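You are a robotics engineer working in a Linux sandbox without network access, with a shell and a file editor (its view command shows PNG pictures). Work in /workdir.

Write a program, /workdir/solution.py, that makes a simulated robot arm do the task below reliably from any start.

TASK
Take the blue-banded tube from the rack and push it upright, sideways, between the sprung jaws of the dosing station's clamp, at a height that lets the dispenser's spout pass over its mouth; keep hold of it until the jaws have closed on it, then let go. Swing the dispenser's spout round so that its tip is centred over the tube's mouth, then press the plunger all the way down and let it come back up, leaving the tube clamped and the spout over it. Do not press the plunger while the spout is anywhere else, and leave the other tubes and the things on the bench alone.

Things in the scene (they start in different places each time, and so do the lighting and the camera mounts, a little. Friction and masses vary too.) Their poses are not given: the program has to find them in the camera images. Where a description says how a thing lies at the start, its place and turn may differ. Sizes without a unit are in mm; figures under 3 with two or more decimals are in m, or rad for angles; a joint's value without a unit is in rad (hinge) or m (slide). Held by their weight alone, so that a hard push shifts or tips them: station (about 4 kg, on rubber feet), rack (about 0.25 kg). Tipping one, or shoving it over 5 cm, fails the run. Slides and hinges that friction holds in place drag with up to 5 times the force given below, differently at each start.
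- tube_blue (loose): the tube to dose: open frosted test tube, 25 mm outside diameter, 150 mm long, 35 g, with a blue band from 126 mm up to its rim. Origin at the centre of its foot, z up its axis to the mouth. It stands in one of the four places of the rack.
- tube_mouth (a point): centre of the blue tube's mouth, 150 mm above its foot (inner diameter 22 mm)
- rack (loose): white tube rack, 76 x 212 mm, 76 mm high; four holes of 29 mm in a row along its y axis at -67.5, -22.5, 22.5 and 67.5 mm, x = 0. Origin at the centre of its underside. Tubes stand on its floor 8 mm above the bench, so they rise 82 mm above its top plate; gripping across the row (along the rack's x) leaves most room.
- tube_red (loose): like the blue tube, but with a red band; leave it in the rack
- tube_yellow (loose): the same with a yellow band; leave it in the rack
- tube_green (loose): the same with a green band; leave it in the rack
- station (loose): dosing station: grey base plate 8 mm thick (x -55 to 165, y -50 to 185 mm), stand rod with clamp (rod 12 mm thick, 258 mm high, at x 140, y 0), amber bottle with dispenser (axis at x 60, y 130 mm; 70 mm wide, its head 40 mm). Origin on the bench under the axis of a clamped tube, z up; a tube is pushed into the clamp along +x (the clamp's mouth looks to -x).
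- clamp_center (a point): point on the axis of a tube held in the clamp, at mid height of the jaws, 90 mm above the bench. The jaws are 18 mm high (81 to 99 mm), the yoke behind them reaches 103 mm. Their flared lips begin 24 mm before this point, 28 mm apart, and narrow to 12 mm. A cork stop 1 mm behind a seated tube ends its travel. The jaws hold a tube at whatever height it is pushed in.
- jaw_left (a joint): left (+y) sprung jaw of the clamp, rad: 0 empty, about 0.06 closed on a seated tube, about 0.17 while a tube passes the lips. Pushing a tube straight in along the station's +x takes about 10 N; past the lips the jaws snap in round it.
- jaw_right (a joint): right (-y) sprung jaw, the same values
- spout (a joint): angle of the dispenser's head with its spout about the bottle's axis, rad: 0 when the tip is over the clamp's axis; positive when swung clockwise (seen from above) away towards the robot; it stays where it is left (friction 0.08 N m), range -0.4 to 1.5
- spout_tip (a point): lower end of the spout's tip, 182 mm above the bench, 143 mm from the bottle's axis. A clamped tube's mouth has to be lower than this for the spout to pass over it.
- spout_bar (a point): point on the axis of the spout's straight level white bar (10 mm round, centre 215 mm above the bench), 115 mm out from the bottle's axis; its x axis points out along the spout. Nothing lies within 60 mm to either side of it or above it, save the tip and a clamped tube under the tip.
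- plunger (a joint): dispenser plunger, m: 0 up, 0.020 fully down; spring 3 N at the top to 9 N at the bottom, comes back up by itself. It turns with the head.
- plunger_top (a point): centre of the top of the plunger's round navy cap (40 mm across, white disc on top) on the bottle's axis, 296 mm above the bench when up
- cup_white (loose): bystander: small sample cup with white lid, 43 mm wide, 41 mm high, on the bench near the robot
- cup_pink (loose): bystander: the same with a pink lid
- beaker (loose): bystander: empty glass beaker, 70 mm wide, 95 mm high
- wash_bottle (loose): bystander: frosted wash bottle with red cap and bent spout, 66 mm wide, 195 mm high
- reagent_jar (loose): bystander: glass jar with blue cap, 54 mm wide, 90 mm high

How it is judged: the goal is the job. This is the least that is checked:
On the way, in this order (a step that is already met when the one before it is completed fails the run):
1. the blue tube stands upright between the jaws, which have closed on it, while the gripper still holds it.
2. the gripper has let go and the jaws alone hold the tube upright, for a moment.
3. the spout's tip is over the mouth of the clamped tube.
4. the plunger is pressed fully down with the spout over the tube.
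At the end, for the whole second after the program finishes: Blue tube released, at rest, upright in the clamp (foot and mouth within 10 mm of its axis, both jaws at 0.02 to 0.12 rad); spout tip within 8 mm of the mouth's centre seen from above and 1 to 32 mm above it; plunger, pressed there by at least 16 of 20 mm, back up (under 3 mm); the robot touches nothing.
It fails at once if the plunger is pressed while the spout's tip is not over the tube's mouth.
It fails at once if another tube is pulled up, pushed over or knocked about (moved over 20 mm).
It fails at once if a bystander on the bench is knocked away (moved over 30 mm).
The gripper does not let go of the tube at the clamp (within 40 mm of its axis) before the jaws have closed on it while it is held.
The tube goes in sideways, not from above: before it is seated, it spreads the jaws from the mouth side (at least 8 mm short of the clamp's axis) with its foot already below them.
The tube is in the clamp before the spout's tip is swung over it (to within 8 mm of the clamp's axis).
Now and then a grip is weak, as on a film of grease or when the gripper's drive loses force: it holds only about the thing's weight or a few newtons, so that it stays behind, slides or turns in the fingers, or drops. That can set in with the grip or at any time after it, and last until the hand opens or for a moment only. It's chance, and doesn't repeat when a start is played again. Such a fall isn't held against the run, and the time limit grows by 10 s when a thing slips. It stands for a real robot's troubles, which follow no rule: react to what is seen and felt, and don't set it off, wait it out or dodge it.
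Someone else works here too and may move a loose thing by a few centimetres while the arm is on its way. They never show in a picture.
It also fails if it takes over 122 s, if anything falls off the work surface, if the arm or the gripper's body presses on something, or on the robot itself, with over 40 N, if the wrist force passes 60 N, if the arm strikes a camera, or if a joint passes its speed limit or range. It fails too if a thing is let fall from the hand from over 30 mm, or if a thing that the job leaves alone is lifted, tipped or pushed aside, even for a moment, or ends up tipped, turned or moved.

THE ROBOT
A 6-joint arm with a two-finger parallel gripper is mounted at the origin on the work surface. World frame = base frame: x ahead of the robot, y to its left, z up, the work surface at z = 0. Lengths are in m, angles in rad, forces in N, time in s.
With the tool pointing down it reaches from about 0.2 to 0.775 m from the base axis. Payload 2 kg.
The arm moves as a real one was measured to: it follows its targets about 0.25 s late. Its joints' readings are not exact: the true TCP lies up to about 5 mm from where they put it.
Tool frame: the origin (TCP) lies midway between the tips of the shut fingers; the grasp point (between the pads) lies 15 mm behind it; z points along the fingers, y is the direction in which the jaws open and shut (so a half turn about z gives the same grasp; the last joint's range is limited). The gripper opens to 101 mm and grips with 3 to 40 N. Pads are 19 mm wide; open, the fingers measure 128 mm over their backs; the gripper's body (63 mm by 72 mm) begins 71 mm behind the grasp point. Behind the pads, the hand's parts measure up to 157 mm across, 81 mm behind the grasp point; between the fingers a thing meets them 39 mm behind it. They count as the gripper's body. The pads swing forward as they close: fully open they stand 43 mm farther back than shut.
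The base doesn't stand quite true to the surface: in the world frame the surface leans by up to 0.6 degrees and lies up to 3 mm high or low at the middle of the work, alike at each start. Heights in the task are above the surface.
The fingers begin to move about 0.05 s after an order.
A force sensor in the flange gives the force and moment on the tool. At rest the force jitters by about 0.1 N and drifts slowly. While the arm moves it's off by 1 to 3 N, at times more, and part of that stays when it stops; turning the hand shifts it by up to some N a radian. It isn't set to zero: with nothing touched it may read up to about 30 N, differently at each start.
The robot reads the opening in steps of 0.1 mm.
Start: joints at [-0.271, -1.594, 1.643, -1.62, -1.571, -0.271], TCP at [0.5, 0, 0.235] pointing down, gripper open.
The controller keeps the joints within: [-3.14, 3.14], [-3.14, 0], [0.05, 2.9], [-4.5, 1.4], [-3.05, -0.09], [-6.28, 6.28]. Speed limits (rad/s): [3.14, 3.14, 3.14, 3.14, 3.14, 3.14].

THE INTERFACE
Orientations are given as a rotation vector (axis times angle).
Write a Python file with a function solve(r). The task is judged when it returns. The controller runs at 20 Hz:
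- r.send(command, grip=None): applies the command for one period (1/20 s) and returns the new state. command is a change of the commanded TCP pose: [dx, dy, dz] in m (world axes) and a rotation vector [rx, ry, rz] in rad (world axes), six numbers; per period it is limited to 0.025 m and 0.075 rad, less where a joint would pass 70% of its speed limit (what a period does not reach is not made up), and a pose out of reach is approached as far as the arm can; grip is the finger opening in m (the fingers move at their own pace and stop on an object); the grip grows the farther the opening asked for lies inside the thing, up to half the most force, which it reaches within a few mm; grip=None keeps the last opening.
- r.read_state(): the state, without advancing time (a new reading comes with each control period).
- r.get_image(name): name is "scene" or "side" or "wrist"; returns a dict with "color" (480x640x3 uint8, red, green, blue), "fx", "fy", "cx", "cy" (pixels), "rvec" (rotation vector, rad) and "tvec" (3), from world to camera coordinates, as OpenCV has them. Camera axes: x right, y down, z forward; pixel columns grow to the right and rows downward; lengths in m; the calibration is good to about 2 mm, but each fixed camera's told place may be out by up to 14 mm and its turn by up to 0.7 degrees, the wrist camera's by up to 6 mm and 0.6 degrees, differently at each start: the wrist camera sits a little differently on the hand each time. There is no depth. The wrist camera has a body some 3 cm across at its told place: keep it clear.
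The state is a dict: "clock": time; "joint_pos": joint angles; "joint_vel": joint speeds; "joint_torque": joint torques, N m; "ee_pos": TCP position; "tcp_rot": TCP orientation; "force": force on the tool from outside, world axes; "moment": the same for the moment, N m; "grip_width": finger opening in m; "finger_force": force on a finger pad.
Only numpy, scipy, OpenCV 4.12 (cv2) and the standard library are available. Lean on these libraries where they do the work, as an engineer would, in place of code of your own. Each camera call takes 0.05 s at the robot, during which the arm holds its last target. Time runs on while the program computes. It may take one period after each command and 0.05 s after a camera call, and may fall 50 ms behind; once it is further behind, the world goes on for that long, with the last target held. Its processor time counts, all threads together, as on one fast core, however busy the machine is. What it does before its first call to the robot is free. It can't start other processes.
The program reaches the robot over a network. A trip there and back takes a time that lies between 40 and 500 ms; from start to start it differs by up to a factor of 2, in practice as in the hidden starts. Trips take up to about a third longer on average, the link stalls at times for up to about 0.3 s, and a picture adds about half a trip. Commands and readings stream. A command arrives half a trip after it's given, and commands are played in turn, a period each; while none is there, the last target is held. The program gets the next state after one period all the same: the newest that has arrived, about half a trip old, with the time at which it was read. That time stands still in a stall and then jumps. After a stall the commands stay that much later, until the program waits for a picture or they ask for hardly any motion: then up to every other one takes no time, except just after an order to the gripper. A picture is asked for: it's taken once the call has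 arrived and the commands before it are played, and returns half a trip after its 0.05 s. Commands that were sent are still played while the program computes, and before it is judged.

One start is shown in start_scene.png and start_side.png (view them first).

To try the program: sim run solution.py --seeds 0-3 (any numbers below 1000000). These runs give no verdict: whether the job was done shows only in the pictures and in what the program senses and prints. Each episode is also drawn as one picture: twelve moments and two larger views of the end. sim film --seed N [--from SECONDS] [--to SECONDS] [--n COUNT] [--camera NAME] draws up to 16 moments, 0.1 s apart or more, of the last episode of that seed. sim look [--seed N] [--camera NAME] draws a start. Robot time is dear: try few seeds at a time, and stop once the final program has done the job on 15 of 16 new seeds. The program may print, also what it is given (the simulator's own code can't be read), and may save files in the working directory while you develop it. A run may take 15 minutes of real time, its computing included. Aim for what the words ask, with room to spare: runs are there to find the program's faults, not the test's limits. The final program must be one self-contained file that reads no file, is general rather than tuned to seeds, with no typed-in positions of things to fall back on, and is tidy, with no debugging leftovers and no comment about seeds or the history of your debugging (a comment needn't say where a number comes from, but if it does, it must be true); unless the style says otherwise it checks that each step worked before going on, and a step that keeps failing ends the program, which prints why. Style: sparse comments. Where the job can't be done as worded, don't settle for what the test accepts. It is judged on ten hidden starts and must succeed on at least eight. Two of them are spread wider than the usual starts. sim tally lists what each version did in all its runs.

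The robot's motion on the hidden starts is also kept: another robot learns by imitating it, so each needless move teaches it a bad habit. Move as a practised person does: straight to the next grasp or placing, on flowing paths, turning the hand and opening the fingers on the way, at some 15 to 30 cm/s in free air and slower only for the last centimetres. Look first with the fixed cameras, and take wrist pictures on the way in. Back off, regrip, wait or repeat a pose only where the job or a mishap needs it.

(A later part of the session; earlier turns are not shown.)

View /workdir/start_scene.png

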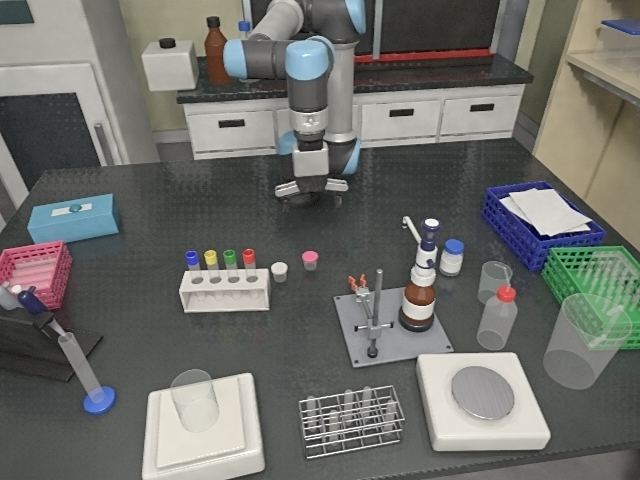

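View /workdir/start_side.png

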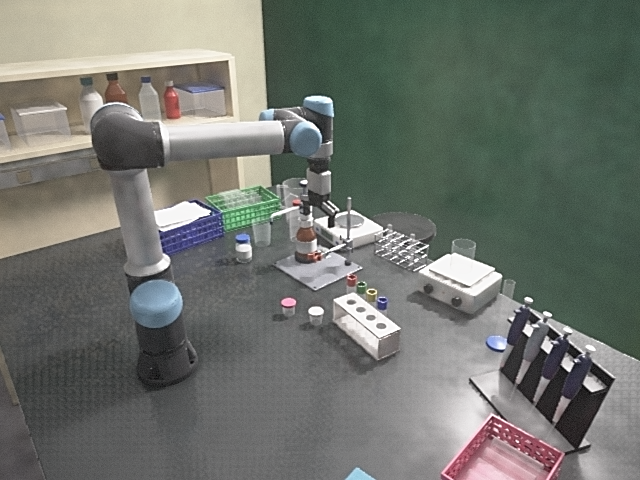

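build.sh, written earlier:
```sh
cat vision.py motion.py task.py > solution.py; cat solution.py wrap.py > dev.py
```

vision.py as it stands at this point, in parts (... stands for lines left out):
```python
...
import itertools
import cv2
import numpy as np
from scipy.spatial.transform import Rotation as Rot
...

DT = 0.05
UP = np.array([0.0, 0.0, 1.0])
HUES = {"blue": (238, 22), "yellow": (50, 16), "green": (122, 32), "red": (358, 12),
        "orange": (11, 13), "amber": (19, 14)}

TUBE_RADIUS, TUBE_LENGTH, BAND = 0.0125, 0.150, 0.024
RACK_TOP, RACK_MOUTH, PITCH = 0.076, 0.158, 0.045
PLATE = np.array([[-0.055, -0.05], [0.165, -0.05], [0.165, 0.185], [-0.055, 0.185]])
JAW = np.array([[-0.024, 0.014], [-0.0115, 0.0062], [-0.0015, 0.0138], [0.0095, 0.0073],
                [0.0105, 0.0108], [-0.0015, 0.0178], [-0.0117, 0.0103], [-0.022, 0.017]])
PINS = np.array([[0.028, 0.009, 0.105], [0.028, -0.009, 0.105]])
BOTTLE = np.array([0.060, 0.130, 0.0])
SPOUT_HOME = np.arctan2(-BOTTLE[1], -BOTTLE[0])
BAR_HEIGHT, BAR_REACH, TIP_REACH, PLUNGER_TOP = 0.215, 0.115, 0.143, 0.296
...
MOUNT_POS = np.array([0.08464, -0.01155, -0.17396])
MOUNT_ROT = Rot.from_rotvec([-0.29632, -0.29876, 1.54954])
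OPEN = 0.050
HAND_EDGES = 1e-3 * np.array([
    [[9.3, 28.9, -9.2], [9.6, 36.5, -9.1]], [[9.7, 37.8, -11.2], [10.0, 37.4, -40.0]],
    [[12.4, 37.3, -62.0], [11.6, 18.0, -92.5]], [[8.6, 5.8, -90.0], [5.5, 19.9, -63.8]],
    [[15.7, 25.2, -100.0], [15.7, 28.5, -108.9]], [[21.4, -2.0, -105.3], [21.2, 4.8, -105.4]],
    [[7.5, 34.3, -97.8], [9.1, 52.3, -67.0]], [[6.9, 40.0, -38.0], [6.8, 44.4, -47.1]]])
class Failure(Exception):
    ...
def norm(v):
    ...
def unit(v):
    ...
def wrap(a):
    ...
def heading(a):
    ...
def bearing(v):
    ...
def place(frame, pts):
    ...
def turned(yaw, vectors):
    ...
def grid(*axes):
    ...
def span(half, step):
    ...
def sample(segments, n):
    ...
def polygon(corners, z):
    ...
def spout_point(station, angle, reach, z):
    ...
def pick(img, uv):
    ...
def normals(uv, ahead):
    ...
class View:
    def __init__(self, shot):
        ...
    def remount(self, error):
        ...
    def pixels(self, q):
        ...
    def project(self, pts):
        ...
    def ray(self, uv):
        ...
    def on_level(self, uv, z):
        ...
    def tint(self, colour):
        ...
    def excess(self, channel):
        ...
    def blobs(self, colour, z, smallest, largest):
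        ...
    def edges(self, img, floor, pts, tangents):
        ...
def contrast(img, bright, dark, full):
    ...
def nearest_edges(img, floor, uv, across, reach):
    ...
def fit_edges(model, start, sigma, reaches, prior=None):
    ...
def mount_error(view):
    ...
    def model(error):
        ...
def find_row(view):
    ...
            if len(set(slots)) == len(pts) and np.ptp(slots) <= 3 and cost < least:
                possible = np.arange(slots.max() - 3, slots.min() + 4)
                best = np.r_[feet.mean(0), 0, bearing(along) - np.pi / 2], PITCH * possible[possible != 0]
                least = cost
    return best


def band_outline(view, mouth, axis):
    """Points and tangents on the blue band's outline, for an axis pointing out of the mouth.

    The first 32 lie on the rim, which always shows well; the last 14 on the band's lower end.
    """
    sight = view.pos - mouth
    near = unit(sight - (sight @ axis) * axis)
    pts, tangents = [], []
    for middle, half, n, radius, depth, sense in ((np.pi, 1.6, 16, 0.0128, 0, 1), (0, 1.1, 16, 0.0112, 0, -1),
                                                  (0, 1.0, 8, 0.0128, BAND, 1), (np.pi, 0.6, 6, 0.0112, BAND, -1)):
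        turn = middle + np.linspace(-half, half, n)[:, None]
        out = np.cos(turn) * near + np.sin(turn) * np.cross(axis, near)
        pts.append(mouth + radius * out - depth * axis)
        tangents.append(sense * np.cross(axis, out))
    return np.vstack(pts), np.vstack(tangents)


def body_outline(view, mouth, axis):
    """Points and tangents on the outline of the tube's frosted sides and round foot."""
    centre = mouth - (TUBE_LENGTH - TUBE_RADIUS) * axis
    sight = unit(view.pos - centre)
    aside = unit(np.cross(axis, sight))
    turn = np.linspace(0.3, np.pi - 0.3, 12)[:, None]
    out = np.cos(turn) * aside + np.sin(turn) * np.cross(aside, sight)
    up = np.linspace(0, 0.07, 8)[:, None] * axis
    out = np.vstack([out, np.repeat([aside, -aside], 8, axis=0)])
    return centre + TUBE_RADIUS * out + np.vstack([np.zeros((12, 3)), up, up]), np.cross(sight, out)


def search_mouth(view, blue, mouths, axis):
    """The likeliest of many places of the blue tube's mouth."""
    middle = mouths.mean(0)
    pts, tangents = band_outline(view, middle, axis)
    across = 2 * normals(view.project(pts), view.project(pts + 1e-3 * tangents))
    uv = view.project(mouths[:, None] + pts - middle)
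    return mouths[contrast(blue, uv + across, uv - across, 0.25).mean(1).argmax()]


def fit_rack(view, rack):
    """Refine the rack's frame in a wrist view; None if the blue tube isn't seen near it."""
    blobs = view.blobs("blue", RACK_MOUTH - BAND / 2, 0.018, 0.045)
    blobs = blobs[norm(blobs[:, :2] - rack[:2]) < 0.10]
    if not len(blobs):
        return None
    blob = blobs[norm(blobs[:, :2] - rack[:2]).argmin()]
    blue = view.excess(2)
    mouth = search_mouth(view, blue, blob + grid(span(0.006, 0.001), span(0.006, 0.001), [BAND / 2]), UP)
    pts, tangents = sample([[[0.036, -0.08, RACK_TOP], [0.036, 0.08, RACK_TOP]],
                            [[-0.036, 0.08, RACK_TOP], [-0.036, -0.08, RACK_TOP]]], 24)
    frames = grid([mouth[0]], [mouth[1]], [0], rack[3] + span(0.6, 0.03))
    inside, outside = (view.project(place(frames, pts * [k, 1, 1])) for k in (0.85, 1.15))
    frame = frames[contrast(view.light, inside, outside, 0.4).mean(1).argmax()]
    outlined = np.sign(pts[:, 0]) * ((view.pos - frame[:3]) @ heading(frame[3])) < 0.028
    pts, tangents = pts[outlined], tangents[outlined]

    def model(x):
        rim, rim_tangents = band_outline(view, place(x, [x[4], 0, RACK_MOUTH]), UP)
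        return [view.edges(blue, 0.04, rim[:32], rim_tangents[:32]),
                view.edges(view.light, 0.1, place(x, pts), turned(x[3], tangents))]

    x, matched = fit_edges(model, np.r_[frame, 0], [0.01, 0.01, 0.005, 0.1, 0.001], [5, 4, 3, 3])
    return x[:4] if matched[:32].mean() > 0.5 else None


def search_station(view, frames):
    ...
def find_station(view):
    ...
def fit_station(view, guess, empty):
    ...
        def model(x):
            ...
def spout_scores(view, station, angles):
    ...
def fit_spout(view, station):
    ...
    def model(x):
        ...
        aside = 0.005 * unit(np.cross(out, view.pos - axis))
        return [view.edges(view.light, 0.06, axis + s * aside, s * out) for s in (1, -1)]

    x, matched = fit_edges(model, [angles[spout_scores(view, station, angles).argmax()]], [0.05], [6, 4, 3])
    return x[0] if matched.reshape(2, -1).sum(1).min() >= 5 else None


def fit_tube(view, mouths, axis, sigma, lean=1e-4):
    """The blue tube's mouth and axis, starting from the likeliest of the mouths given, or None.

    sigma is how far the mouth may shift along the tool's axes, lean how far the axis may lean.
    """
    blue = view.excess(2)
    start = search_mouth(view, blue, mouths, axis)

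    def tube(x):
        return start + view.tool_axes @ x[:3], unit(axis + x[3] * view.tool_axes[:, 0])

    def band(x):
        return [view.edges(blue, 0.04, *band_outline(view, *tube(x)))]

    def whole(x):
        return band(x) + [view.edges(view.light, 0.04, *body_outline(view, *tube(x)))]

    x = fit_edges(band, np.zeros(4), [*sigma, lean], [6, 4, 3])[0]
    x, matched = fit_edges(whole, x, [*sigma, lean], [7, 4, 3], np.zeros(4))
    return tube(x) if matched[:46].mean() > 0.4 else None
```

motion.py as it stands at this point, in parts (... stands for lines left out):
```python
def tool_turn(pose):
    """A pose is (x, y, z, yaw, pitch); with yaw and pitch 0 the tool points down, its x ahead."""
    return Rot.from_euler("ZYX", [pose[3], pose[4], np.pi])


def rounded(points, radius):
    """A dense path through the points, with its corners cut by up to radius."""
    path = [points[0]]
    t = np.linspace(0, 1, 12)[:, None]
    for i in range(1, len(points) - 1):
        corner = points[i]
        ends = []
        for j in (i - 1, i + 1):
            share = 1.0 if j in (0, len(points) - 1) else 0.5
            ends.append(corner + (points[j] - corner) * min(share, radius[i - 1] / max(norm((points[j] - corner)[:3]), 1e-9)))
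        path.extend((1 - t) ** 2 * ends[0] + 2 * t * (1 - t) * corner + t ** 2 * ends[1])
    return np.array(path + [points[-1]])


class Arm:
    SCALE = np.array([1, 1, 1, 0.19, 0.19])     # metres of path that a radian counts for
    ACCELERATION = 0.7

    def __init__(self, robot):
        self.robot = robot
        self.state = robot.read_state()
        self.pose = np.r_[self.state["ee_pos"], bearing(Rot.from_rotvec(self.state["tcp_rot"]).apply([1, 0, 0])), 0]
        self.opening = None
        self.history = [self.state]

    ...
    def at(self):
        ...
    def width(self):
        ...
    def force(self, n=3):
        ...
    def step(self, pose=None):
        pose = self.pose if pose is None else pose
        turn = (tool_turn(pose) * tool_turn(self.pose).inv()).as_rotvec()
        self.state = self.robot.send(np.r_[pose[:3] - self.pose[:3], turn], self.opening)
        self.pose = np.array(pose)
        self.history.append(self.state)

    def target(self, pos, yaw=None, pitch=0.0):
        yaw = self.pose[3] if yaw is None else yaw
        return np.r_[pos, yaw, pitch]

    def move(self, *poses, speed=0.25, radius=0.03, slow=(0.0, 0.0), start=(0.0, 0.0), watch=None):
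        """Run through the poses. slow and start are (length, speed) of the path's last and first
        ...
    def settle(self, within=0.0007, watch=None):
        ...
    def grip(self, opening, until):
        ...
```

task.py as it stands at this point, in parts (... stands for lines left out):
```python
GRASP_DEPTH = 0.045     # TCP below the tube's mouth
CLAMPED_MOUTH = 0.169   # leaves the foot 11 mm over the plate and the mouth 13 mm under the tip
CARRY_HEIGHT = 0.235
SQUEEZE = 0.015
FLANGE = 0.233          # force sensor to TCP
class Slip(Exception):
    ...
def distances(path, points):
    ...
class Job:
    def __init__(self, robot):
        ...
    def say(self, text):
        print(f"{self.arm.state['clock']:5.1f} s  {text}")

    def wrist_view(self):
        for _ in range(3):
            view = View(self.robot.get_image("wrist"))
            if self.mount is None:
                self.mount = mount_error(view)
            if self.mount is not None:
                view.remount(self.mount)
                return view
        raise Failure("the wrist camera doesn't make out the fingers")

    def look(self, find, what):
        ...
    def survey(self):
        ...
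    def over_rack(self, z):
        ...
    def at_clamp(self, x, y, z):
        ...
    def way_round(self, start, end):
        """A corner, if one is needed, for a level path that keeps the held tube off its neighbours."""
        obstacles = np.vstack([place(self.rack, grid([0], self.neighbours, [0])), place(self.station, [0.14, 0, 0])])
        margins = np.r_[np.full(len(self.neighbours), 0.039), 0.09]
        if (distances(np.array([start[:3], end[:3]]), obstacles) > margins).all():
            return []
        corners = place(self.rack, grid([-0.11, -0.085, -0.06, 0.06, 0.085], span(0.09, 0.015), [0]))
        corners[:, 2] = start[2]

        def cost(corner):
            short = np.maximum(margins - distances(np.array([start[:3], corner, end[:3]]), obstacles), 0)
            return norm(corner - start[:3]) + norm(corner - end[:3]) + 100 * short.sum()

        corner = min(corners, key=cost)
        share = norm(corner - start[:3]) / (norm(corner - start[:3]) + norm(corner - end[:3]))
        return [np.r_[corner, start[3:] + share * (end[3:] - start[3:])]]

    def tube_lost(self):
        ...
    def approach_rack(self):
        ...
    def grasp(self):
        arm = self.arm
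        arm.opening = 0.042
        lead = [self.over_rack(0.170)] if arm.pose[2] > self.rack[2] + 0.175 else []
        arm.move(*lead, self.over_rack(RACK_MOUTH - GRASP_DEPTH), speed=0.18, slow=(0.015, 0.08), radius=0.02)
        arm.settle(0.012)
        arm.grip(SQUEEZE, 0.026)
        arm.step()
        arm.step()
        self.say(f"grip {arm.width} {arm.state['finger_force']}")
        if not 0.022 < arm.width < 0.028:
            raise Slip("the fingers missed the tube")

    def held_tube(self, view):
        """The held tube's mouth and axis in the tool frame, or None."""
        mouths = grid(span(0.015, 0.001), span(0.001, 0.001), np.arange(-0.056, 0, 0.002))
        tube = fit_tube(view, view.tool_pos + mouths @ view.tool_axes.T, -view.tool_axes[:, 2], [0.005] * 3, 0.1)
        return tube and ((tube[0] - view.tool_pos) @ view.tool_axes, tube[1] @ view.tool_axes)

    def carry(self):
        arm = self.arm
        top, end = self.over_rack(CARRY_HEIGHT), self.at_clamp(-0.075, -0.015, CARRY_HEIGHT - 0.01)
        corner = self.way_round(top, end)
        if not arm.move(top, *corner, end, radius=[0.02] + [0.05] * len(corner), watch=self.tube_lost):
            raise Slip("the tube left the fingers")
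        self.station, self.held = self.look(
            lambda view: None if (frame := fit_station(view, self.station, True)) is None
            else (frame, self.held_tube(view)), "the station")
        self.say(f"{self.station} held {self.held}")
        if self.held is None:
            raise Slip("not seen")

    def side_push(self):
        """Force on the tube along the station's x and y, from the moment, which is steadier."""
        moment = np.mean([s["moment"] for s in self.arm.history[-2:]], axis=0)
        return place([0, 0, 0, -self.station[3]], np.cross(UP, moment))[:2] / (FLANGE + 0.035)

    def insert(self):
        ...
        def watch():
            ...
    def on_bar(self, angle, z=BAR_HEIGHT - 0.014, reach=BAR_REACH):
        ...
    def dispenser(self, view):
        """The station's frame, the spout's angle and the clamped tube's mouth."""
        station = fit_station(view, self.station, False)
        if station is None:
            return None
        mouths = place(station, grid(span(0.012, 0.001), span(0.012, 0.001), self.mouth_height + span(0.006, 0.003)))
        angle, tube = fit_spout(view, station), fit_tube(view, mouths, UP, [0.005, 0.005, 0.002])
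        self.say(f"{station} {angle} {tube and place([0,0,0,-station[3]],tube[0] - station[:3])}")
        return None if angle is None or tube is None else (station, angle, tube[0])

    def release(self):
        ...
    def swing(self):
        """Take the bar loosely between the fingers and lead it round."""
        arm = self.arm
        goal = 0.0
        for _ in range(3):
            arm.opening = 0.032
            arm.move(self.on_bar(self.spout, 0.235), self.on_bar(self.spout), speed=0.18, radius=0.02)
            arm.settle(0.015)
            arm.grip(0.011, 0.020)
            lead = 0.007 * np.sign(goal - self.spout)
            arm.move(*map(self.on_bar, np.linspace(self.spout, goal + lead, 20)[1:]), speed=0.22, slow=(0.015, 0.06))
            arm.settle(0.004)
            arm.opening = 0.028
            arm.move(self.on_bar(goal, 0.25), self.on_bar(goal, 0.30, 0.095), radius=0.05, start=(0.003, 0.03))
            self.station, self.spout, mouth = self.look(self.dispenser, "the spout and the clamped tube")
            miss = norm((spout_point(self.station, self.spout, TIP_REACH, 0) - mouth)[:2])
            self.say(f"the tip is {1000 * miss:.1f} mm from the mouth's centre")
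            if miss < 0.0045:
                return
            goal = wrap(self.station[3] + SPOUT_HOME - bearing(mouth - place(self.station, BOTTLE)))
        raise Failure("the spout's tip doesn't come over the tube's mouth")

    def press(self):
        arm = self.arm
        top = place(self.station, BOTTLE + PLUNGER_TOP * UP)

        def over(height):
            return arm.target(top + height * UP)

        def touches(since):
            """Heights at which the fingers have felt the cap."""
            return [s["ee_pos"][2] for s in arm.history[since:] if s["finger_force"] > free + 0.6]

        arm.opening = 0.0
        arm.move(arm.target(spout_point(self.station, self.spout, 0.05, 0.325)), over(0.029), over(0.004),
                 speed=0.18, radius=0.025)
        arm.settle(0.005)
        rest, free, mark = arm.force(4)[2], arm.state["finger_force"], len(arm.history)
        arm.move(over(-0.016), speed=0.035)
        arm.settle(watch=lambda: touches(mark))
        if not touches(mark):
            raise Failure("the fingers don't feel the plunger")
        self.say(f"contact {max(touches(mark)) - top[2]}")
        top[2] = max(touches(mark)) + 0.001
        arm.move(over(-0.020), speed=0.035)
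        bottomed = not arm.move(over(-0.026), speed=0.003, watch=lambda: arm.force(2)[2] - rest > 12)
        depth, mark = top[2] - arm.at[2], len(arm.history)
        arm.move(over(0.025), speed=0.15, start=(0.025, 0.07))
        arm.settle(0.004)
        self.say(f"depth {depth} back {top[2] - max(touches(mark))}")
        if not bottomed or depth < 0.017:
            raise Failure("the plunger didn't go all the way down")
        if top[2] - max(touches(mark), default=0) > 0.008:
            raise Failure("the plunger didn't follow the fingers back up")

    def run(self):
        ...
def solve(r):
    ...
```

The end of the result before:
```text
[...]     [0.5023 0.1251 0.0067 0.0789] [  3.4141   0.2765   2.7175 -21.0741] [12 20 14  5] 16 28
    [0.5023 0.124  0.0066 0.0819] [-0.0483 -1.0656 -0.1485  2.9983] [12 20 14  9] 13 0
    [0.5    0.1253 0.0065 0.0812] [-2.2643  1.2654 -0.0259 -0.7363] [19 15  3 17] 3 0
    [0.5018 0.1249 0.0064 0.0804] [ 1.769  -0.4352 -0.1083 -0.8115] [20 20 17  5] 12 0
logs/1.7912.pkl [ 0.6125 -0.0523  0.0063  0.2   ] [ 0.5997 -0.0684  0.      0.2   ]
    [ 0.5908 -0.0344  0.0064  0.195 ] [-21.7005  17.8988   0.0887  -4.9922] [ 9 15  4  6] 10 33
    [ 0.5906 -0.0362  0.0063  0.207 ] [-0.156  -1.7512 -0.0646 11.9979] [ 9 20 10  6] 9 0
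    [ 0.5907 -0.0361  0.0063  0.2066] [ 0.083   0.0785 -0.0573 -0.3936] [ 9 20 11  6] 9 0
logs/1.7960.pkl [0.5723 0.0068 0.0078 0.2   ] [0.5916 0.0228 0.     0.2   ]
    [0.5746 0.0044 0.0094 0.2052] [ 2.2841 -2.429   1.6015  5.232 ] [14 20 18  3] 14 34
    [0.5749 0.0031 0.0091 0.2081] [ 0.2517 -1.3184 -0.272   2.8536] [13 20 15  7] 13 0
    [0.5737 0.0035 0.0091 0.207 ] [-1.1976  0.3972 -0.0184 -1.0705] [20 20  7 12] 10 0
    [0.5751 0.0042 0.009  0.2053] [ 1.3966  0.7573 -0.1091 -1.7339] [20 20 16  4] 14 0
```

```bash
cd /workdir; python3 - <<'E'
s=open('vision.py').read()
a=s.index("def band_outline");b=s.index("def body_outline")
s=s[:a]+'''def band_outline(view, mouth, axis):
    """Points and tangents on the blue band's outline, for an axis pointing out of the mouth.

    In order: 16 on the rim's outside, 16 on its inside, 8 on the band's lower end, 8 on its
    sides and 6 on the lower end's inside.
    """
    sight = unit(view.pos - mouth)
    near = unit(sight - (sight @ axis) * axis)
    aside = np.cross(axis, near)
    facing = 1 if sight @ axis > 0 else -1

    def arc(side, half, n, radius, depth, sense):
        turn = np.linspace(-half, half, n)[:, None]
        out = side * facing * (np.cos(turn) * near + np.sin(turn) * aside)
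        return mouth + radius * out - depth * axis, sense * facing * np.cross(axis, out)

    out = np.repeat([aside, -aside], 4, axis=0)
    sides = mouth + BAND_OUTER * out - np.tile(np.linspace(0.004, 0.020, 4), 2)[:, None] * axis, np.cross(sight, out)
    parts = [arc(-1, 1.5, 16, BAND_OUTER, 0, 1), arc(1, 1.1, 16, BAND_INNER, 0, -1),
             arc(1, 1.0, 8, BAND_OUTER, BAND, 1), sides, arc(-1, 0.6, 6, BAND_INNER, BAND, -1)]
    return tuple(np.vstack(p) for p in zip(*parts))


def band_edges(view, blue, mouth, axis, see_through):
    pts, tangents = band_outline(view, mouth, axis)
    shown = np.r_[:40, 48:54] if see_through else np.r_[:16, 32:48]
    return view.edges(blue, 0.04, pts[shown], tangents[shown])


def looks_through(view, mouth, axis):
    return unit(view.pos - mouth) @ axis > 0.78


'''+s[b:]
s=s.replace("RACK_TOP, RACK","BAND_OUTER, BAND_INNER = 0.0129, 0.0113     # radii as they show in pictures\nRACK_TOP, RACK",1)
a=s.index("def search_mouth");b=s.index("def fit_rack")
s=s[:a]+'''def search_mouth(view, blue, mouths, axis):
    """The likeliest of many places of the blue tube's mouth, and its score."""
    middle = mouths.mean(0)
    _, _, uv, ahead = band_edges(view, blue, middle, axis, looks_through(view, middle, axis))
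    across = 2 * normals(uv, ahead)
    depth = (np.vstack([middle, mouths]) - view.pos) @ view.axes[:, 2]
    uv = view.project(mouths)[:, None] + (uv - view.project(middle)) * (depth[0] / depth[1:, None, None])
    score = contrast(blue, uv + across, uv - across, 0.25).mean(1)
    return score.max(), mouths[score.argmax()]


'''+s[b:]
s=s.replace("[BAND / 2]), UP)","[BAND / 2]), UP)[1]")
s=s.replace('''def fit_rack(view, rack):
    """Refine the rack's frame in a wrist view; None if the blue tube isn't seen near it."""
    blobs = view.blobs("blue", RACK_MOUTH - BAND / 2, 0.018, 0.045)''','''def fit_rack(view, rack):
    """Refine the rack's frame in a wrist view; None if the blue tube isn't seen near it."""
    blobs = view.blobs("blue", RACK_MOUTH - BAND / 2, 0.020, 0.045)''')
s=s[:s.index("def fit_tube")]+'''def fit_tube(view, mouths, axes, sigma, lean=1e-4):
    """The blue tube's mouth and axis, starting from the likeliest of those given, or None.

    sigma is how far the mouth may shift along the tool's axes, lean how far the axis may turn
    about the tool's y axis.
    """
    blue = view.excess(2)
    (_, start), axis = max(((search_mouth(view, blue, mouths, a), a) for a in axes), key=lambda f: f[0][0])
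    see_through = looks_through(view, start, axis)

    def tube(x):
        return start + view.tool_axes @ x[:3], unit(axis + x[3] * np.cross(view.tool_axes[:, 1], axis))

    def band(x):
        return [band_edges(view, blue, *tube(x), see_through)]

    def whole(x):
        return band(x) + [view.edges(view.light, 0.04, *body_outline(view, *tube(x)))]

    x = fit_edges(band, np.zeros(4), [*sigma, lean], [6, 4, 3])[0]
    x, matched = fit_edges(whole, x, [*sigma, lean], [7, 4, 3], np.zeros(4))
    return tube(x) if matched[:-28].mean() > 0.4 else None


def find_lying_tube(view, near, level):
    """Mouth and axis of the blue tube lying near a point; level(p) is its axis's height at p."""
    blobs = view.blobs("blue", level(near), 0.017, 0.045)
    blobs = blobs[norm((blobs - near)[:, :2]) < 0.12]
    if not len(blobs):
        return None
    band = blobs[norm(blobs - near).argmin()]
    band = view.on_level(view.project(band), level(band))

    def score(axis):
        _, _, uv, ahead = view.edges(None, 0, *body_outline(view, band + BAND / 2 * axis, axis))
        across = 2.5 * normals(uv, ahead)
        steps = contrast(view.light, uv + across, uv - across, 0.1)
        return steps[:12].mean() + 2 * min(steps[12:20].mean(), steps[20:].mean()) + steps[12:].mean()

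    axis = max(heading(np.arange(0, 2 * np.pi, 0.025)), key=score)
    return band + BAND / 2 * axis, axis


def fit_lying_tube(views, mouth, axis):
    """Refine a lying tube's mouth and axis over several views; None if it isn't there."""
    blues = [view.excess(2) for view in views]

    def tube(x):
        return mouth + x[:3], unit(axis + x[3] * np.cross(UP, axis) + x[4] * UP)

    def model(x):
        return ([band_edges(view, blue, *tube(x), False) for view, blue in zip(views, blues)]
                + [view.edges(view.light, 0.03, *body_outline(view, *tube(x))) for view in views])

    rise = 0.004 * (len(views) - 1) + 1e-4
    x, matched = fit_edges(model, np.zeros(5), [0.01, 0.01, rise, 0.05, 5 * rise], [14, 9, 6, 4, 3])
    return tube(x) if matched[:32 * len(views)].reshape(-1, 32).mean(1).min() > 0.3 else None
'''
open('vision.py','w').write(s)

s=open('motion.py').read()
s=s.replace('''"""A pose is (x, y, z, yaw, pitch); with yaw and pitch 0 the tool points down, its x ahead."""
    return Rot.from_euler("ZYX", [pose[3], pose[4], np.pi])''','''"""A pose is (x, y, z, yaw, pitch, roll); with all angles 0 the tool points down, its x ahead."""
    return Rot.from_euler("ZYX", [pose[3], pose[4], pose[5] + np.pi])


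def pose_at(pos, yaw, pitch=0.0, roll=0.0):
    return np.r_[pos, yaw, pitch, roll]''')
s=s.replace("[1, 1, 1, 0.19, 0.19])  ","[1, 1, 1, 0.19, 0.3, 0.3])")
s=s.replace("np.r_[self.state[\"ee_pos\"], bearing(Rot.from_rotvec(self.state[\"tcp_rot\"]).apply([1, 0, 0])), 0]","pose_at(self.at, bearing(Rot.from_rotvec(self.state[\"tcp_rot\"]).apply([1, 0, 0])))")
a=s.index("    def target");b=s.index("    def move")
s=s[:a]+'''    def hold(self, periods):
        for _ in range(periods):
            self.step()

'''+s[b:]
a=s.index("    def force");b=s.index("    def step")
s=s[:a]+'''    def mean(self, key, n=2):
        return np.mean([s[key] for s in self.history[-n:]], axis=0)

'''+s[b:]
s=s[:s.index("\n    def grip")]
open('motion.py','w').write(s)
E
cat > task.py <<'E'


# ---------------------------------------------------------------- the job

GRASP_DEPTH = 0.045     # TCP below the tube's mouth
CLAMPED_MOUTH = 0.169   # leaves the foot 11 mm over the plate and the mouth 13 mm under the tip
JAW_HEIGHT = 0.090
CARRIED_FOOT = 0.130    # clears the rack even if the tube has slid to the fingertips
SQUEEZE = 0.015
JAW_LEVER = 0.27        # force sensor to the jaws


class Lost(Exception):
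    """The tube is not in the hand."""


class Loose(Exception):
    """The tube is in the hand, but needs a new grip."""


def distances(path, points):
    along = sample(np.stack([path[:-1], path[1:]], 1), 30)[0]
    return norm((along[:, None] - points)[..., :2]).min(0)


def local(frame, pts):
    return turned(-frame[3], pts - frame[:3])


class Job:
    def __init__(self, robot):
        self.robot = robot
        self.arm = Arm(robot)
        self.mount = None
        self.held = None    # the tube's mouth and axis in the tool frame

    def say(self, text):
        print(f"{self.arm.state['clock']:5.1f} s  {text}")

    # ---- looking

    def fixed_views(self):
        return [View(self.robot.get_image(name)) for name in ("scene", "side")]

    def wrist_view(self):
        for _ in range(3):
            view = View(self.robot.get_image("wrist"))
            if self.mount is None:
                self.mount = mount_error(view)
            if self.mount is not None:
                view.remount(self.mount)
                return view
        raise Failure("the wrist camera doesn't make out the fingers")

    def look(self, find, error):
        for _ in range(3):
            found = find(self.wrist_view())
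            if found is not None:
                return found
        raise error

    def survey(self):
        for _ in range(3):
            self.first_views = self.fixed_views()
            rows = [find_row(view) for view in self.first_views]
            stations = [find_station(view) for view in self.first_views]
            both = [(row, station) for row, station in zip(rows, stations) if row and station is not None]
            if both:
                break
        else:
            raise Failure("the fixed cameras don't find the rack's tubes and the station")
        (self.rack, self.neighbours), self.station = both[0]
        angles = np.arange(0.3, 1.52, 0.03)
        scores = [spout_scores(view, s, angles) for view, s in zip(self.first_views, stations) if s is not None]
        self.spout = angles[sum(scores).argmax()]

    def tube_in_hand(self, view):
        """The held tube's mouth and axis in the tool frame, or None."""
        mouth, axis = self.held
        shifts = grid(span(0.02, 0.001), span(0.001, 0.001), np.arange(-0.044, 0.012, 0.002))
        mouths = mouth + shifts @ np.array([np.cross([0, 1, 0], axis), [0, 1, 0], axis])
        axes = Rot.from_rotvec(np.outer([0, -0.25, 0.25], [0, 1, 0])).apply(axis)
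        tube = fit_tube(view, view.tool_pos + mouths @ view.tool_axes.T, axes @ view.tool_axes.T, [0.005] * 3, 0.1)
        return tube and ((tube[0] - view.tool_pos) @ view.tool_axes, tube[1] @ view.tool_axes)

    def look_at_clamp(self, empty):
        def find(view):
            station = fit_station(view, self.station, empty)
            return None if station is None else (view, station)

        view, self.station = self.look(find, Failure("the wrist camera doesn't find the station"))
        held = self.tube_in_hand(view) or self.tube_in_hand(view := self.wrist_view())
        self.arm.step()
        if held is None or self.tube_lost():
            raise Lost("the tube isn't seen in the hand")
        self.held = held
        self.say(f"DBG {self.station} held {held} ff {self.arm.state['finger_force']:.1f}")
        return view

    # ---- taking the tube

    def over_rack(self, z):
        return pose_at(place(self.rack, [0, 0, z]), self.rack[3] - np.pi / 2)

    def holding(self, frame, x, foot):
        """The pose that stands the held tube upright, x along a frame and its foot at a height."""
        mouth, axis = self.held
        pitch = np.arctan2(-axis[0], -axis[2])
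        pose = pose_at(place(frame, [x, 0, foot + TUBE_LENGTH / 2]), frame[3] - np.pi / 2, pitch * (abs(pitch) > 0.04))
        pose[:3] -= tool_turn(pose).apply((mouth - TUBE_LENGTH / 2 * axis) * [1, 0, 1])
        return pose

    def way_round(self, start, end):
        """A corner, if one is needed, for a level path that keeps the held tube off its neighbours."""
        obstacles = np.vstack([place(self.rack, grid([0], self.neighbours, [0])), place(self.station, [0.14, 0, 0])])
        margins = np.r_[np.full(len(self.neighbours), 0.039), 0.09]
        if (distances(np.array([start[:3], end[:3]]), obstacles) > margins).all():
            return []
        corners = place(self.rack, grid([-0.11, -0.085, -0.06, 0.06, 0.085], span(0.09, 0.015), [0]))
        corners[:, 2] = start[2]

        def cost(corner):
            short = np.maximum(margins - distances(np.array([start[:3], corner, end[:3]]), obstacles), 0)
            return norm(corner - start[:3]) + norm(corner - end[:3]) + 100 * short.sum()

        corner = min(corners, key=cost)
        share = norm(corner - start[:3]) / (norm(corner - start[:3]) + norm(corner - end[:3]))
        return [np.r_[corner, start[3:] + share * (end[3:] - start[3:])]]

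    def tube_lost(self):
        return self.arm.width < 0.020

    def carry(self, *poses, **how):
        if not self.arm.move(*poses, watch=self.tube_lost, **how):
            raise Lost("the tube left the fingers")

    def close_on_tube(self):
        arm = self.arm
        for _ in range(2):
            arm.opening = SQUEEZE
            for _ in range(30):
                arm.step()
                if arm.state["finger_force"] > 10 or self.tube_lost():
                    break
            if not 0.020 < arm.width < 0.029:
                raise Lost("the fingers missed the tube")
            if arm.state["finger_force"] > 10:
                return
            self.say("the grip is weak; gripping again")
            arm.opening = 0.04
            arm.hold(8)
        raise Failure("the fingers don't grip firmly")

    def approach_rack(self):
        self.arm.opening = OPEN
        self.arm.move(self.over_rack(0.24), self.over_rack(0.20), radius=0.06)
        self.rack = self.look(lambda view: fit_rack(view, self.rack), Lost("the blue tube isn't in the rack"))

    def take_from_rack(self):
        arm = self.arm
        arm.opening = OPEN
        lead = [self.over_rack(0.170)] if arm.pose[2] > self.rack[2] + 0.175 else []
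        arm.move(*lead, self.over_rack(RACK_MOUTH - GRASP_DEPTH), speed=0.18, slow=(0.015, 0.08), radius=0.02)
        mouths = place(self.rack, grid(span(0.015, 0.001), span(0.03, 0.001), [RACK_MOUTH]))
        tube = fit_tube(self.wrist_view(), mouths, [UP], [0.005, 0.005, 0.001])
        self.say(f"DBG rack {self.rack} {tube and local(self.rack, tube[0])}")
        if tube is None or norm(local(self.rack, tube[0])[:2]) > 0.006:
            raise Lost("the tube isn't between the fingers")
        self.close_on_tube()
        self.held = np.array([0, 0, -GRASP_DEPTH]), np.array([0, 0, -1.0])
        top, end = self.holding(self.rack, 0, CARRIED_FOOT), self.holding(self.station, -0.09, CARRIED_FOOT)
        corner = self.way_round(top, end)
        self.carry(top, *corner, end, self.before_clamp(), radius=[0.02] + [0.05] * (len(corner) + 1))

    def put_back(self):
        """Stand the tube in its hole again and let go of it."""
        arm = self.arm
        start, top = self.holding(self.station, -0.08, CARRIED_FOOT), self.holding(self.rack, 0, CARRIED_FOOT)
        corner = self.way_round(start, top)
        self.carry(start, *corner, top, speed=0.2, radius=0.04)
        self.held = self.look(self.tube_in_hand, Lost("the tube isn't seen in the hand"))
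        self.carry(self.holding(self.rack, 0, RACK_TOP + 0.015), speed=0.12)
        arm.settle(0.002)
        rest = arm.mean("force", 3)[2]
        if not arm.move(self.holding(self.rack, 0, 0.012), speed=0.06, start=(0.03, 0.025),
                        watch=lambda: arm.mean("force")[2] - rest > 5):
            arm.move(np.r_[arm.at, arm.pose[3:]])
            if arm.at[2] > self.holding(self.rack, 0, 0.03)[2]:
                raise Failure("the tube doesn't go back into its hole")
        arm.hold(6)
        arm.opening = OPEN
        arm.hold(6)

    # ---- a fallen tube

    def lying_height(self, point):
        x, y, _ = local(self.station, point)
        on_plate = PLATE[0, 0] < x < PLATE[2, 0] and PLATE[0, 1] < y < PLATE[2, 1]
        return self.station[2] + TUBE_RADIUS + 0.008 * on_plate

    def clearance(self, pose):
        """Least gap between the hand and the rack or the station's uprights; negative if out of reach."""
        balls = np.array([[0, y, z, radius] for y, z, radius in (
            (0.028, -0.02, 0.014), (-0.028, -0.02, 0.014), (0.035, -0.07, 0.022), (-0.035, -0.07, 0.022),
            (0, -0.125, 0.045), (0, -0.19, 0.045), (0, -0.26, 0.055), (0, -0.333, 0.07))] + [[*MOUNT_POS, 0.022]])
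        centres = pose[:3] + tool_turn(pose).apply(balls[:, :3])
        if not 0.24 < norm(centres[-2, :2]) < 0.82:
            return -1.0
        tip = local(self.station, spout_point(self.station, self.spout, TIP_REACH, 0))
        rods = [(self.rack, [0, self.neighbours.min() - 0.02, 0], [0, self.neighbours.max() + 0.02, 0], 0.04, 0, RACK_TOP),
                (self.rack, [0, self.neighbours.min(), 0], [0, self.neighbours.max(), 0], 0.014, 0, RACK_MOUTH),
                (self.rack, [0, 0, 0], [0, 0, 0], 0.045, 0, RACK_TOP),
                (self.station, BOTTLE, BOTTLE, 0.04, 0, PLUNGER_TOP),
                (self.station, [0.14, 0, 0], [0.14, 0, 0], 0.02, 0, 0.258),
                (self.station, [-0.01, 0, 0], [0.14, 0, 0], 0.02, 0.075, 0.106),
                (self.station, BOTTLE, tip, 0.006, 0.18, 0.222)]
        gaps = []
        for frame, a, b, radius, low, high in rods:
            beside = distances(place(frame, [a, b]), centres) - radius
            z = centres[:, 2] - frame[2]
            beyond = np.maximum(low - z, z - high)
            gaps.append(np.hypot(np.maximum(beside, 0), np.maximum(beyond, 0)) - balls[:, 3])
        return np.min(gaps)

    def find_fallen(self):
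        """Where the fixed cameras see blue on the bench that wasn't there at the start."""
        for _ in range(3):
            spots = []
            for view, first in zip(self.fixed_views(), self.first_views):
                blobs = view.blobs("blue", self.station[2] + TUBE_RADIUS, 0.012, 0.05)
                before = cv2.dilate(first.tint("blue"), np.ones((3, 3)))
                spots += [p for p in blobs if pick(before, view.project(p[None]))[0] < 8]
            if spots:
                return min(spots, key=lambda p: norm(p - self.arm.at))
        raise Failure("the fallen tube is nowhere to be seen")

    def take_from_bench(self, spot):
        """Take the lying tube with the hand leaning over its mouth, so that it can be turned upright."""
        arm = self.arm
        high = self.station[2] + 0.32
        yaw = self.station[3] - np.pi / 2
        arm.move(np.r_[arm.pose[:2], high, arm.pose[3:]], pose_at(np.r_[(spot - 0.085 * heading(yaw))[:2], high], yaw),
                 radius=0.06)
        arm.settle(0.005)
        above = self.wrist_view()
        tube = find_lying_tube(above, spot, self.lying_height)
        tube = tube and fit_lying_tube([above], *tube)
        if tube is None:
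            raise Lost("the wrist camera doesn't find the fallen tube")

        def grasp(lean, back, depth=0.028):
            mouth, axis = tube
            pose = pose_at(mouth - depth * axis + 0.006 * UP, yaw + wrap(bearing(-axis) - yaw), -lean)
            pose[:3] += tool_turn(pose).apply([0, 0, 0.012 - back])
            return pose

        gap, lean = max((min(0.012, *(self.clearance(grasp(a, back)) for back in (0, 0.04, 0.08))) - 0.001 * abs(a - 0.8), a)
                        for a in (0.55, 0.63, 0.7, 0.8, 0.9))
        self.say(f"DBG lying {tube} {gap} {lean}")
        if gap < 0:
            raise Failure("the fallen tube lies where the hand can't take it")
        arm.opening = 0.044
        ready = grasp(lean, 0.07)
        arm.move(np.r_[ready[:2], high, ready[3], 0, 0], np.r_[ready[:2], 0.2, ready[3:]], ready, radius=0.08, speed=0.22)
        arm.settle(0.003)
        tube = fit_lying_tube([above, self.wrist_view()], *tube)
        self.say(f"DBG lying {tube}")
        if tube is None:
            raise Lost("the fallen tube has moved")
        rest = arm.mean("force")[2]
        arm.move(grasp(lean, 0.035), grasp(lean, 0), speed=0.1, slow=(0.015, 0.03), radius=0.015,
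                 watch=lambda: arm.mean("force")[2] - rest > 8)
        arm.settle(0.002)
        self.close_on_tube()
        turn = tool_turn(arm.pose).inv()
        self.held = turn.apply(tube[0] - arm.pose[:3]) * [1, 0, 1], unit(turn.apply(tube[1]) * [1, 0, 1])
        end = self.holding(self.station, -0.09, 0.18)
        upright = np.r_[arm.pose[:2], end[2], arm.pose[3], end[4:]]
        self.carry(np.r_[arm.pose[:2], 0.2, arm.pose[3:]], upright, end, self.before_clamp(), speed=0.22, radius=0.05)

    def find_again(self):
        """After the tube has been lost: take it from the rack if it stands there, else from the bench."""
        arm = self.arm
        over_hole = norm((arm.at - self.rack[:3])[:2]) < 0.03
        arm.opening = OPEN
        if over_hole:
            if arm.pose[2] < self.rack[2] + 0.19:
                arm.move(np.r_[arm.pose[:2], self.rack[2] + 0.20, arm.pose[3:]])
            else:
                arm.move(self.over_rack(0.20))
            rack = fit_rack(self.wrist_view(), self.rack)
            if rack is not None:
                self.rack = rack
                return self.take_from_rack()
        arm.move(np.r_[arm.pose[:2], self.station[2] + 0.32, arm.pose[3], 0, 0])
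        self.take_from_bench(self.find_fallen())

    # ---- the clamp

    def before_clamp(self):
        return self.holding(self.station, -0.078, 0.05)

    def in_clamp(self, x=-0.0005):
        return self.holding(self.station, x, CLAMPED_MOUTH - TUBE_LENGTH)

    def side_push(self):
        """Force on the tube along the station's x and y, from the moment, which is steadier."""
        lever = JAW_LEVER - (JAW_LEVER - 0.035) * (1 - np.cos(self.arm.pose[4]))
        return turned(-self.station[3], np.cross(UP, self.arm.mean("moment")))[:2] / lever

    def push_in(self):
        """Push the tube between the jaws; whether they have closed on it, upright."""
        arm = self.arm
        rest, pushes = self.side_push(), [np.zeros(2)]

        def watch():
            pushes.append(self.side_push() - rest)
            return norm(pushes[-1]) > 16 or self.tube_lost() or arm.width > 0.028

        if not (arm.move(self.in_clamp(-0.044), self.in_clamp(), speed=0.15, slow=(0.04, 0.045), radius=0.015, watch=watch)
                and arm.settle(0.002, watch)):
            arm.move(np.r_[arm.at, arm.pose[3:]])
            arm.settle(0.002)
        spread = min(p[0] for p in pushes) < -2.5
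        for _ in range(3):
            view = self.look_at_clamp(empty=False)
            mouth, axis = local(self.station, view.tool_pos + view.tool_axes @ self.held[0]), view.tool_axes @ self.held[1]
            x, y, _ = mouth - (mouth[2] - JAW_HEIGHT) * turned(-self.station[3], axis)
            self.say(f"DBG push {np.min(pushes, 0)} {np.max(pushes, 0)} {self.side_push() - rest} at {x:.4f} {y:.4f} {mouth[2]:.4f} {axis}")
            if not spread or x < -0.006 or abs(y) > 0.010 or arm.width > 0.027:
                return False
            if (np.hypot(x, y) < 0.005 and norm(axis[:2]) < 0.07 and 0.155 < mouth[2] < 0.177
                    and norm(self.side_push() - rest) < 8):
                self.mouth_height = mouth[2]
                return True
            arm.move(self.in_clamp(), speed=0.04)
            arm.settle(0.001)
        return False

    def insert(self):
        arm = self.arm
        for _ in range(3):
            self.look_at_clamp(empty=True)
            can_put_back = self.held[1][2] < -0.9
            if can_put_back and (arm.state["finger_force"] < 8 or self.held[0][2] > -0.022):
                raise Loose("the grip on the tube is poor")
            aimed = self.station
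            if self.push_in():
                return
            moved = norm((self.station - aimed)[:2]) > 0.006
            self.say("the tube isn't seated" + (": the station has moved" if moved else ""))
            back = arm.pose.copy()
            back[:3] -= (local(self.station, arm.at)[0] + 0.046) * heading(self.station[3])
            self.carry(back, self.before_clamp(), speed=0.15, start=(0.03, 0.06), radius=0.015)
            if can_put_back and not moved:
                raise Loose("the tube gave way in the fingers")
        raise Failure("the tube doesn't go into the clamp")

    def clamp_tube(self):
        coarse = self.rack
        self.approach_rack()
        self.station[:3] += (self.rack - coarse)[:3]
        trouble = None
        for _ in range(5):
            try:
                if isinstance(trouble, Lost):
                    self.find_again()
                else:
                    if trouble:
                        self.put_back()
                    self.take_from_rack()
                return self.insert()
            except (Lost, Loose) as error:
                trouble = error
                self.say(error)
        raise Failure(f"after five tries, {trouble}")

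    # ---- the dispenser

    def on_bar(self, angle, z=BAR_HEIGHT - 0.014, reach=BAR_REACH):
        return pose_at(spout_point(self.station, angle, reach, z), self.station[3] + SPOUT_HOME - angle)

    def look_at_dispenser(self):
        """The station's frame, the spout's angle and the clamped tube's mouth."""
        def find(view):
            station = fit_station(view, self.station, False)
            if station is None:
                return None
            mouths = grid(span(0.010, 0.001), span(0.010, 0.001), self.mouth_height + span(0.006, 0.003))
            angle, tube = fit_spout(view, station), fit_tube(view, place(station, mouths), [UP], [0.005, 0.005, 0.002])
            self.say(f"DBG {station} {angle} {tube and local(station, tube[0])}")
            return None if angle is None or tube is None else (station, angle, tube[0])

        return self.look(find, Failure("the wrist camera doesn't find the spout and the tube in the clamp"))

    def release(self):
        arm = self.arm
        arm.opening = 0.042
        arm.hold(2)
        arm.move(np.r_[arm.pose[:2], self.station[2] + 0.255, arm.pose[3], 0.5 * arm.pose[4:]],
                 self.on_bar(self.spout, 0.255), radius=0.07)
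        station, self.spout, _ = self.look_at_dispenser()
        if norm((station - self.station)[:2]) > 0.007:
            self.station = station

    def swing(self):
        """Take the bar loosely between the fingers and lead it round."""
        arm = self.arm
        goal = 0.0
        for _ in range(3):
            arm.move(self.on_bar(self.spout, 0.235), self.on_bar(self.spout), speed=0.18, radius=0.02)
            arm.opening = 0.011
            arm.hold(4)
            play = 0.007 * np.sign(goal - self.spout)
            arm.move(*map(self.on_bar, np.linspace(self.spout, goal + play, 20)[1:]), speed=0.22, slow=(0.015, 0.06))
            arm.hold(6)
            arm.opening = 0.028
            arm.move(self.on_bar(goal, 0.25), self.on_bar(goal, 0.30, 0.095), radius=0.05)
            self.station, self.spout, mouth = self.look_at_dispenser()
            miss = norm((spout_point(self.station, self.spout, TIP_REACH, 0) - mouth)[:2])
            self.say(f"the tip is {1000 * miss:.1f} mm from the mouth's centre")
            if miss < 0.0045:
                return
            goal = wrap(self.station[3] + SPOUT_HOME - bearing(mouth - place(self.station, BOTTLE)))
        raise Failure("the spout's tip doesn't come over the tube's mouth")

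    def press(self):
        arm = self.arm
        top, yaw = place(self.station, BOTTLE + PLUNGER_TOP * UP), arm.pose[3]
        lean = np.clip(4 * (norm(top[:2]) - 0.70), 0, 0.3)     # far out, leaning the hand saves reach
        angles = yaw, -lean * np.cos(bearing(top) - yaw), lean * np.sin(bearing(top) - yaw)

        def over(height):
            return pose_at(top + height * UP, *angles)

        def touches(since):
            """States in which the shut fingers have felt the cap."""
            return [i for i in range(since, len(arm.history))
                    if arm.history[i]["finger_force"] > 0.8 and arm.history[i]["ee_pos"][2] < top[2] + 0.012]

        def height(i):
            return arm.history[i]["ee_pos"][2]

        arm.opening, mark = 0.0, len(arm.history) + 15
        arm.move(pose_at(spout_point(self.station, self.spout, 0.05, 0.325), *angles), over(0.029), over(-0.016),
                 speed=0.18, slow=(0.022, 0.04), radius=0.022)
        arm.settle(watch=lambda: touches(mark))
        if not touches(mark):
            raise Failure("the fingers don't feel the plunger")
        first = touches(mark)[0]
        rest = np.mean([s["force"][2] for s in arm.history[first - 4:first - 1]])
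        self.say(f"DBG contact {height(first) - top[2]}")
        top[2] = (height(first) + height(first - 1)) / 2
        arm.move(over(-0.0198), speed=0.035)
        bottomed = not arm.move(over(-0.027), speed=0.003, watch=lambda: arm.mean("force")[2] - rest > 12)
        depth, mark = top[2] - arm.at[2], len(arm.history)
        arm.move(over(0.025), speed=0.15, start=(0.025, 0.07))
        arm.settle(0.004)
        self.say(f"the plunger went down {1000 * depth:.0f} mm")
        if not bottomed or depth < 0.017:
            raise Failure("the plunger didn't go all the way down")
        if top[2] - max(map(height, touches(mark)), default=0) > 0.008:
            raise Failure("the plunger didn't follow the fingers back up")

    def run(self):
        self.survey()
        self.clamp_tube()
        self.release()
        self.swing()
        self.press()


def solve(r):
    job = Job(r)
    try:
        job.run()
        job.say("done")
    except (Failure, Lost) as error:
        job.say(f"stopped: {error}")
E
sh build.sh; sim run dev.py --seeds 2,3,8,9 | grep -v drawn
```

```text
seed 2: ran (29.37 s, 0.29 s of it while the program computed)
  peaks (forces smoothed over 0.04 s; joint_speed as a share of its limit): {'wrist_N': 20.55, 'joint_speed': 0.44}; upsets: ['station was moved 19 mm at 11.8 s']
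  printed:
      4.4 s  DBG rack [ 0.4146 -0.2538  0.0057 -0.2776] [-0.0013  0.0009  0.1579]
      6.3 s  the tube left the fingers
      8.1 s  DBG rack [ 0.4151 -0.2537  0.0061 -0.2761] [-0.0018  0.0009  0.1575]
     12.0 s  DBG [ 0.5322 -0.0487  0.0088 -0.6343] held (array([-0.0036,  0.0007, -0.0436]), array([-0.1456,  0.    , -0.9893])) ff 17.7
     14.6 s  DBG [ 0.5319 -0.0506  0.0087 -0.6309] held (array([-0.0002,  0.0003, -0.0466]), array([-0.0197, -0.    , -0.9998])) ff 18.2
     14.6 s  DBG push [-6.8211 -5.0116] [2.1501 0.    ] [-1.4039 -6.4319] at -0.0023 0.0075 0.1712 [-0.0731 -0.1012  0.9922]
     16.6 s  DBG [ 0.5318 -0.0501  0.0086 -0.6305] held (array([-0.0002,  0.0005, -0.0457]), array([ 0.0024,  0.    , -1.    ])) ff 18.2
     16.6 s  DBG push [-6.8211 -5.0116] [2.1501 0.    ] [-4.3793  4.0049] at -0.0011 0.0021 0.1682 [-0.0028 -0.0055  1.    ]
     18.9 s  DBG [ 0.5304 -0.0463  0.0085 -0.6367] 1.2383387040577807 [ 0.0048 -0.0032  0.1632]
     23.1 s  DBG [ 0.5322 -0.0488  0.0085 -0.635 ] 0.006897724634825789 [-0.0016  0.0021  0.1727]
     23.1 s  the tip is 1.7 mm from the mouth's centre
     25.1 s  DBG contact -0.003228557372964236
     27.8 s  the plunger went down 20 mm
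     27.8 s  done
    tag 1.7828
seed 3: ran (23.72 s, 0.27 s of it while the program computed)
  peaks (forces smoothed over 0.04 s; joint_speed as a share of its limit): {'wrist_N': 19.83, 'joint_speed': 0.42}; upsets: ['station was moved 25 mm at 1.7 s']
  printed:
      4.5 s  DBG rack [ 0.4769 -0.2891  0.0061 -0.482 ] [-0.0017  0.0004  0.158 ]
      8.1 s  DBG [ 0.5906 -0.0349  0.0068  0.1974] held (array([-0.0022,  0.0006, -0.0444]), array([-0.1146,  0.    , -0.9934])) ff 17.7
     10.5 s  DBG [ 0.5905 -0.0371  0.0069  0.2051] held (array([-0.003 ,  0.0005, -0.0438]), array([-0.1422,  0.    , -0.9898])) ff 18.3
     10.5 s  DBG push [-7.3806 -4.8545] [2.6816 0.    ] [-6.2358 -5.5378] at -0.0015 0.0003 0.1682 [-0.0039  0.0287  0.9996]
     11.5 s  DBG [ 0.5904 -0.0372  0.0069  0.2039] held (array([-0.0032,  0.0005, -0.0436]), array([-0.1444,  0.    , -0.9895])) ff 18.0
     11.5 s  DBG push [-7.3806 -4.8545] [2.6816 0.    ] [-3.7773 -5.1173] at -0.0014 -0.0002 0.1684 [0.0003 0.0058 1.    ]
     13.8 s  DBG [ 0.5894 -0.0364  0.0068  0.2026] 1.1858203661979034 [ 0.0045 -0.0015  0.1648]
     17.8 s  DBG [ 0.5906 -0.0358  0.0068  0.2038] 0.0038642754134615106 [-0.0014  0.0029  0.1681]
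     17.8 s  the tip is 2.7 mm from the mouth's centre
     19.7 s  DBG contact -0.0025004833547475624
     22.2 s  the plunger went down 20 mm
     22.2 s  done
    tag 1.7912
seed 8: ran (29.42 s, 0.24 s of it while the program computed)
  peaks (forces smoothed over 0.04 s; joint_speed as a share of its limit): {'wrist_N': 22.04, 'joint_speed': 0.42}; upsets: ['station was moved 16 mm at 9.2 s']
  printed:
      4.9 s  DBG rack [ 0.5443 -0.3396  0.0075 -0.1811] [-0.001   0.0011  0.1573]
      9.4 s  DBG [0.5729 0.0709 0.0069 0.2878] held (array([-0.0013,  0.0008, -0.0448]), array([-0.0236,  0.    , -0.9997])) ff 17.7
     12.0 s  DBG [0.582  0.0821 0.0068 0.2912] held (array([-0.0016,  0.0009, -0.0435]), array([ 0.0026,  0.    , -1.    ])) ff 17.9
     12.0 s  DBG push [-8.1877 -0.2294] [0.0197 4.2937] [-3.5535  4.4063] at -0.0138 -0.0052 0.1675 [ 0.0022 -0.0033  1.    ]
     12.0 s  the tube isn't seated: the station has moved
     13.5 s  DBG [0.582  0.0834 0.0077 0.2902] held (array([-0.0015,  0.0009, -0.0444]), array([-0.0249, -0.    , -0.9997])) ff 18.0
     16.1 s  DBG [0.5821 0.082  0.0075 0.2926] held (array([-0.0017,  0.0009, -0.0437]), array([-0.0139,  0.    , -0.9999])) ff 18.3
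     16.1 s  DBG push [-7.825  -0.0878] [3.1315 2.6101] [0.3911 1.4902] at -0.0013 0.0026 0.1684 [-0.0036  0.013   0.9999]
     18.4 s  DBG [0.5808 0.085  0.0075 0.287 ] 1.303498285520046 [ 0.0052 -0.0042  0.1647]
     22.7 s  DBG [0.5819 0.0836 0.0075 0.2911] 0.00967523718431695 [-0.0007  0.002   0.1734]
     22.7 s  the tip is 1.3 mm from the mouth's centre
     24.8 s  DBG contact -0.0033093496272481593
     27.8 s  the plunger went down 20 mm
     27.8 s  done
    tag 1.7482
seed 9: ran (28.62 s, 0.16 s of it while the program computed)
  peaks (forces smoothed over 0.04 s; joint_speed as a share of its limit): {'wrist_N': 22.64, 'joint_speed': 0.46}; upsets: ['station was moved 22 mm at 8.3 s']
  printed:
      4.3 s  DBG rack [ 0.5712 -0.2537  0.0049 -0.1184] [-0.0014  0.0009  0.1586]
      8.5 s  DBG [ 0.5126  0.067   0.0055 -0.1429] held (array([-0.0003,  0.0006, -0.0471]), array([-0.0235,  0.    , -0.9997])) ff 17.7
     11.5 s  DBG [ 0.5028  0.0547  0.0054 -0.1191] held (array([-0.0048,  0.0008, -0.0447]), array([-0.2171,  0.    , -0.9762])) ff 18.4
     11.5 s  DBG push [-15.1228  -6.8453] [0.2135 0.    ] [ 4.4081 -2.6173] at -0.0085 0.0026 0.1661 [0.0299 0.2155 0.976 ]
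     11.5 s  the tube isn't seated: the station has moved
     13.3 s  DBG [ 0.5031  0.0547  0.0066 -0.1234] held (array([-0.0041,  0.0006, -0.0454]), array([-0.184 ,  0.    , -0.9829])) ff 18.6
     15.7 s  DBG [ 0.5029  0.0539  0.0065 -0.1215] held (array([-0.0029,  0.0006, -0.0462]), array([-0.1303,  0.    , -0.9915])) ff 19.0
     15.7 s  DBG push [-7.895  -2.9049] [2.9874 0.    ] [-0.3184 -1.6524] at -0.0014 0.0038 0.1697 [-0.0062 -0.0536  0.9985]
     18.1 s  DBG [ 0.4997  0.0572  0.0064 -0.1246] 1.2015440990282147 [ 0.0034 -0.0026  0.1668]
     22.1 s  DBG [ 0.5022  0.0553  0.0064 -0.1224] 0.00892572077920955 [-0.0015  0.0026  0.1713]
     22.1 s  the tip is 1.9 mm from the mouth's centre
     24.2 s  DBG contact -0.0022430842898777392
     27.0 s  the plunger went down 21 mm
     27.0 s  done
    tag 1.7679
4 run
```

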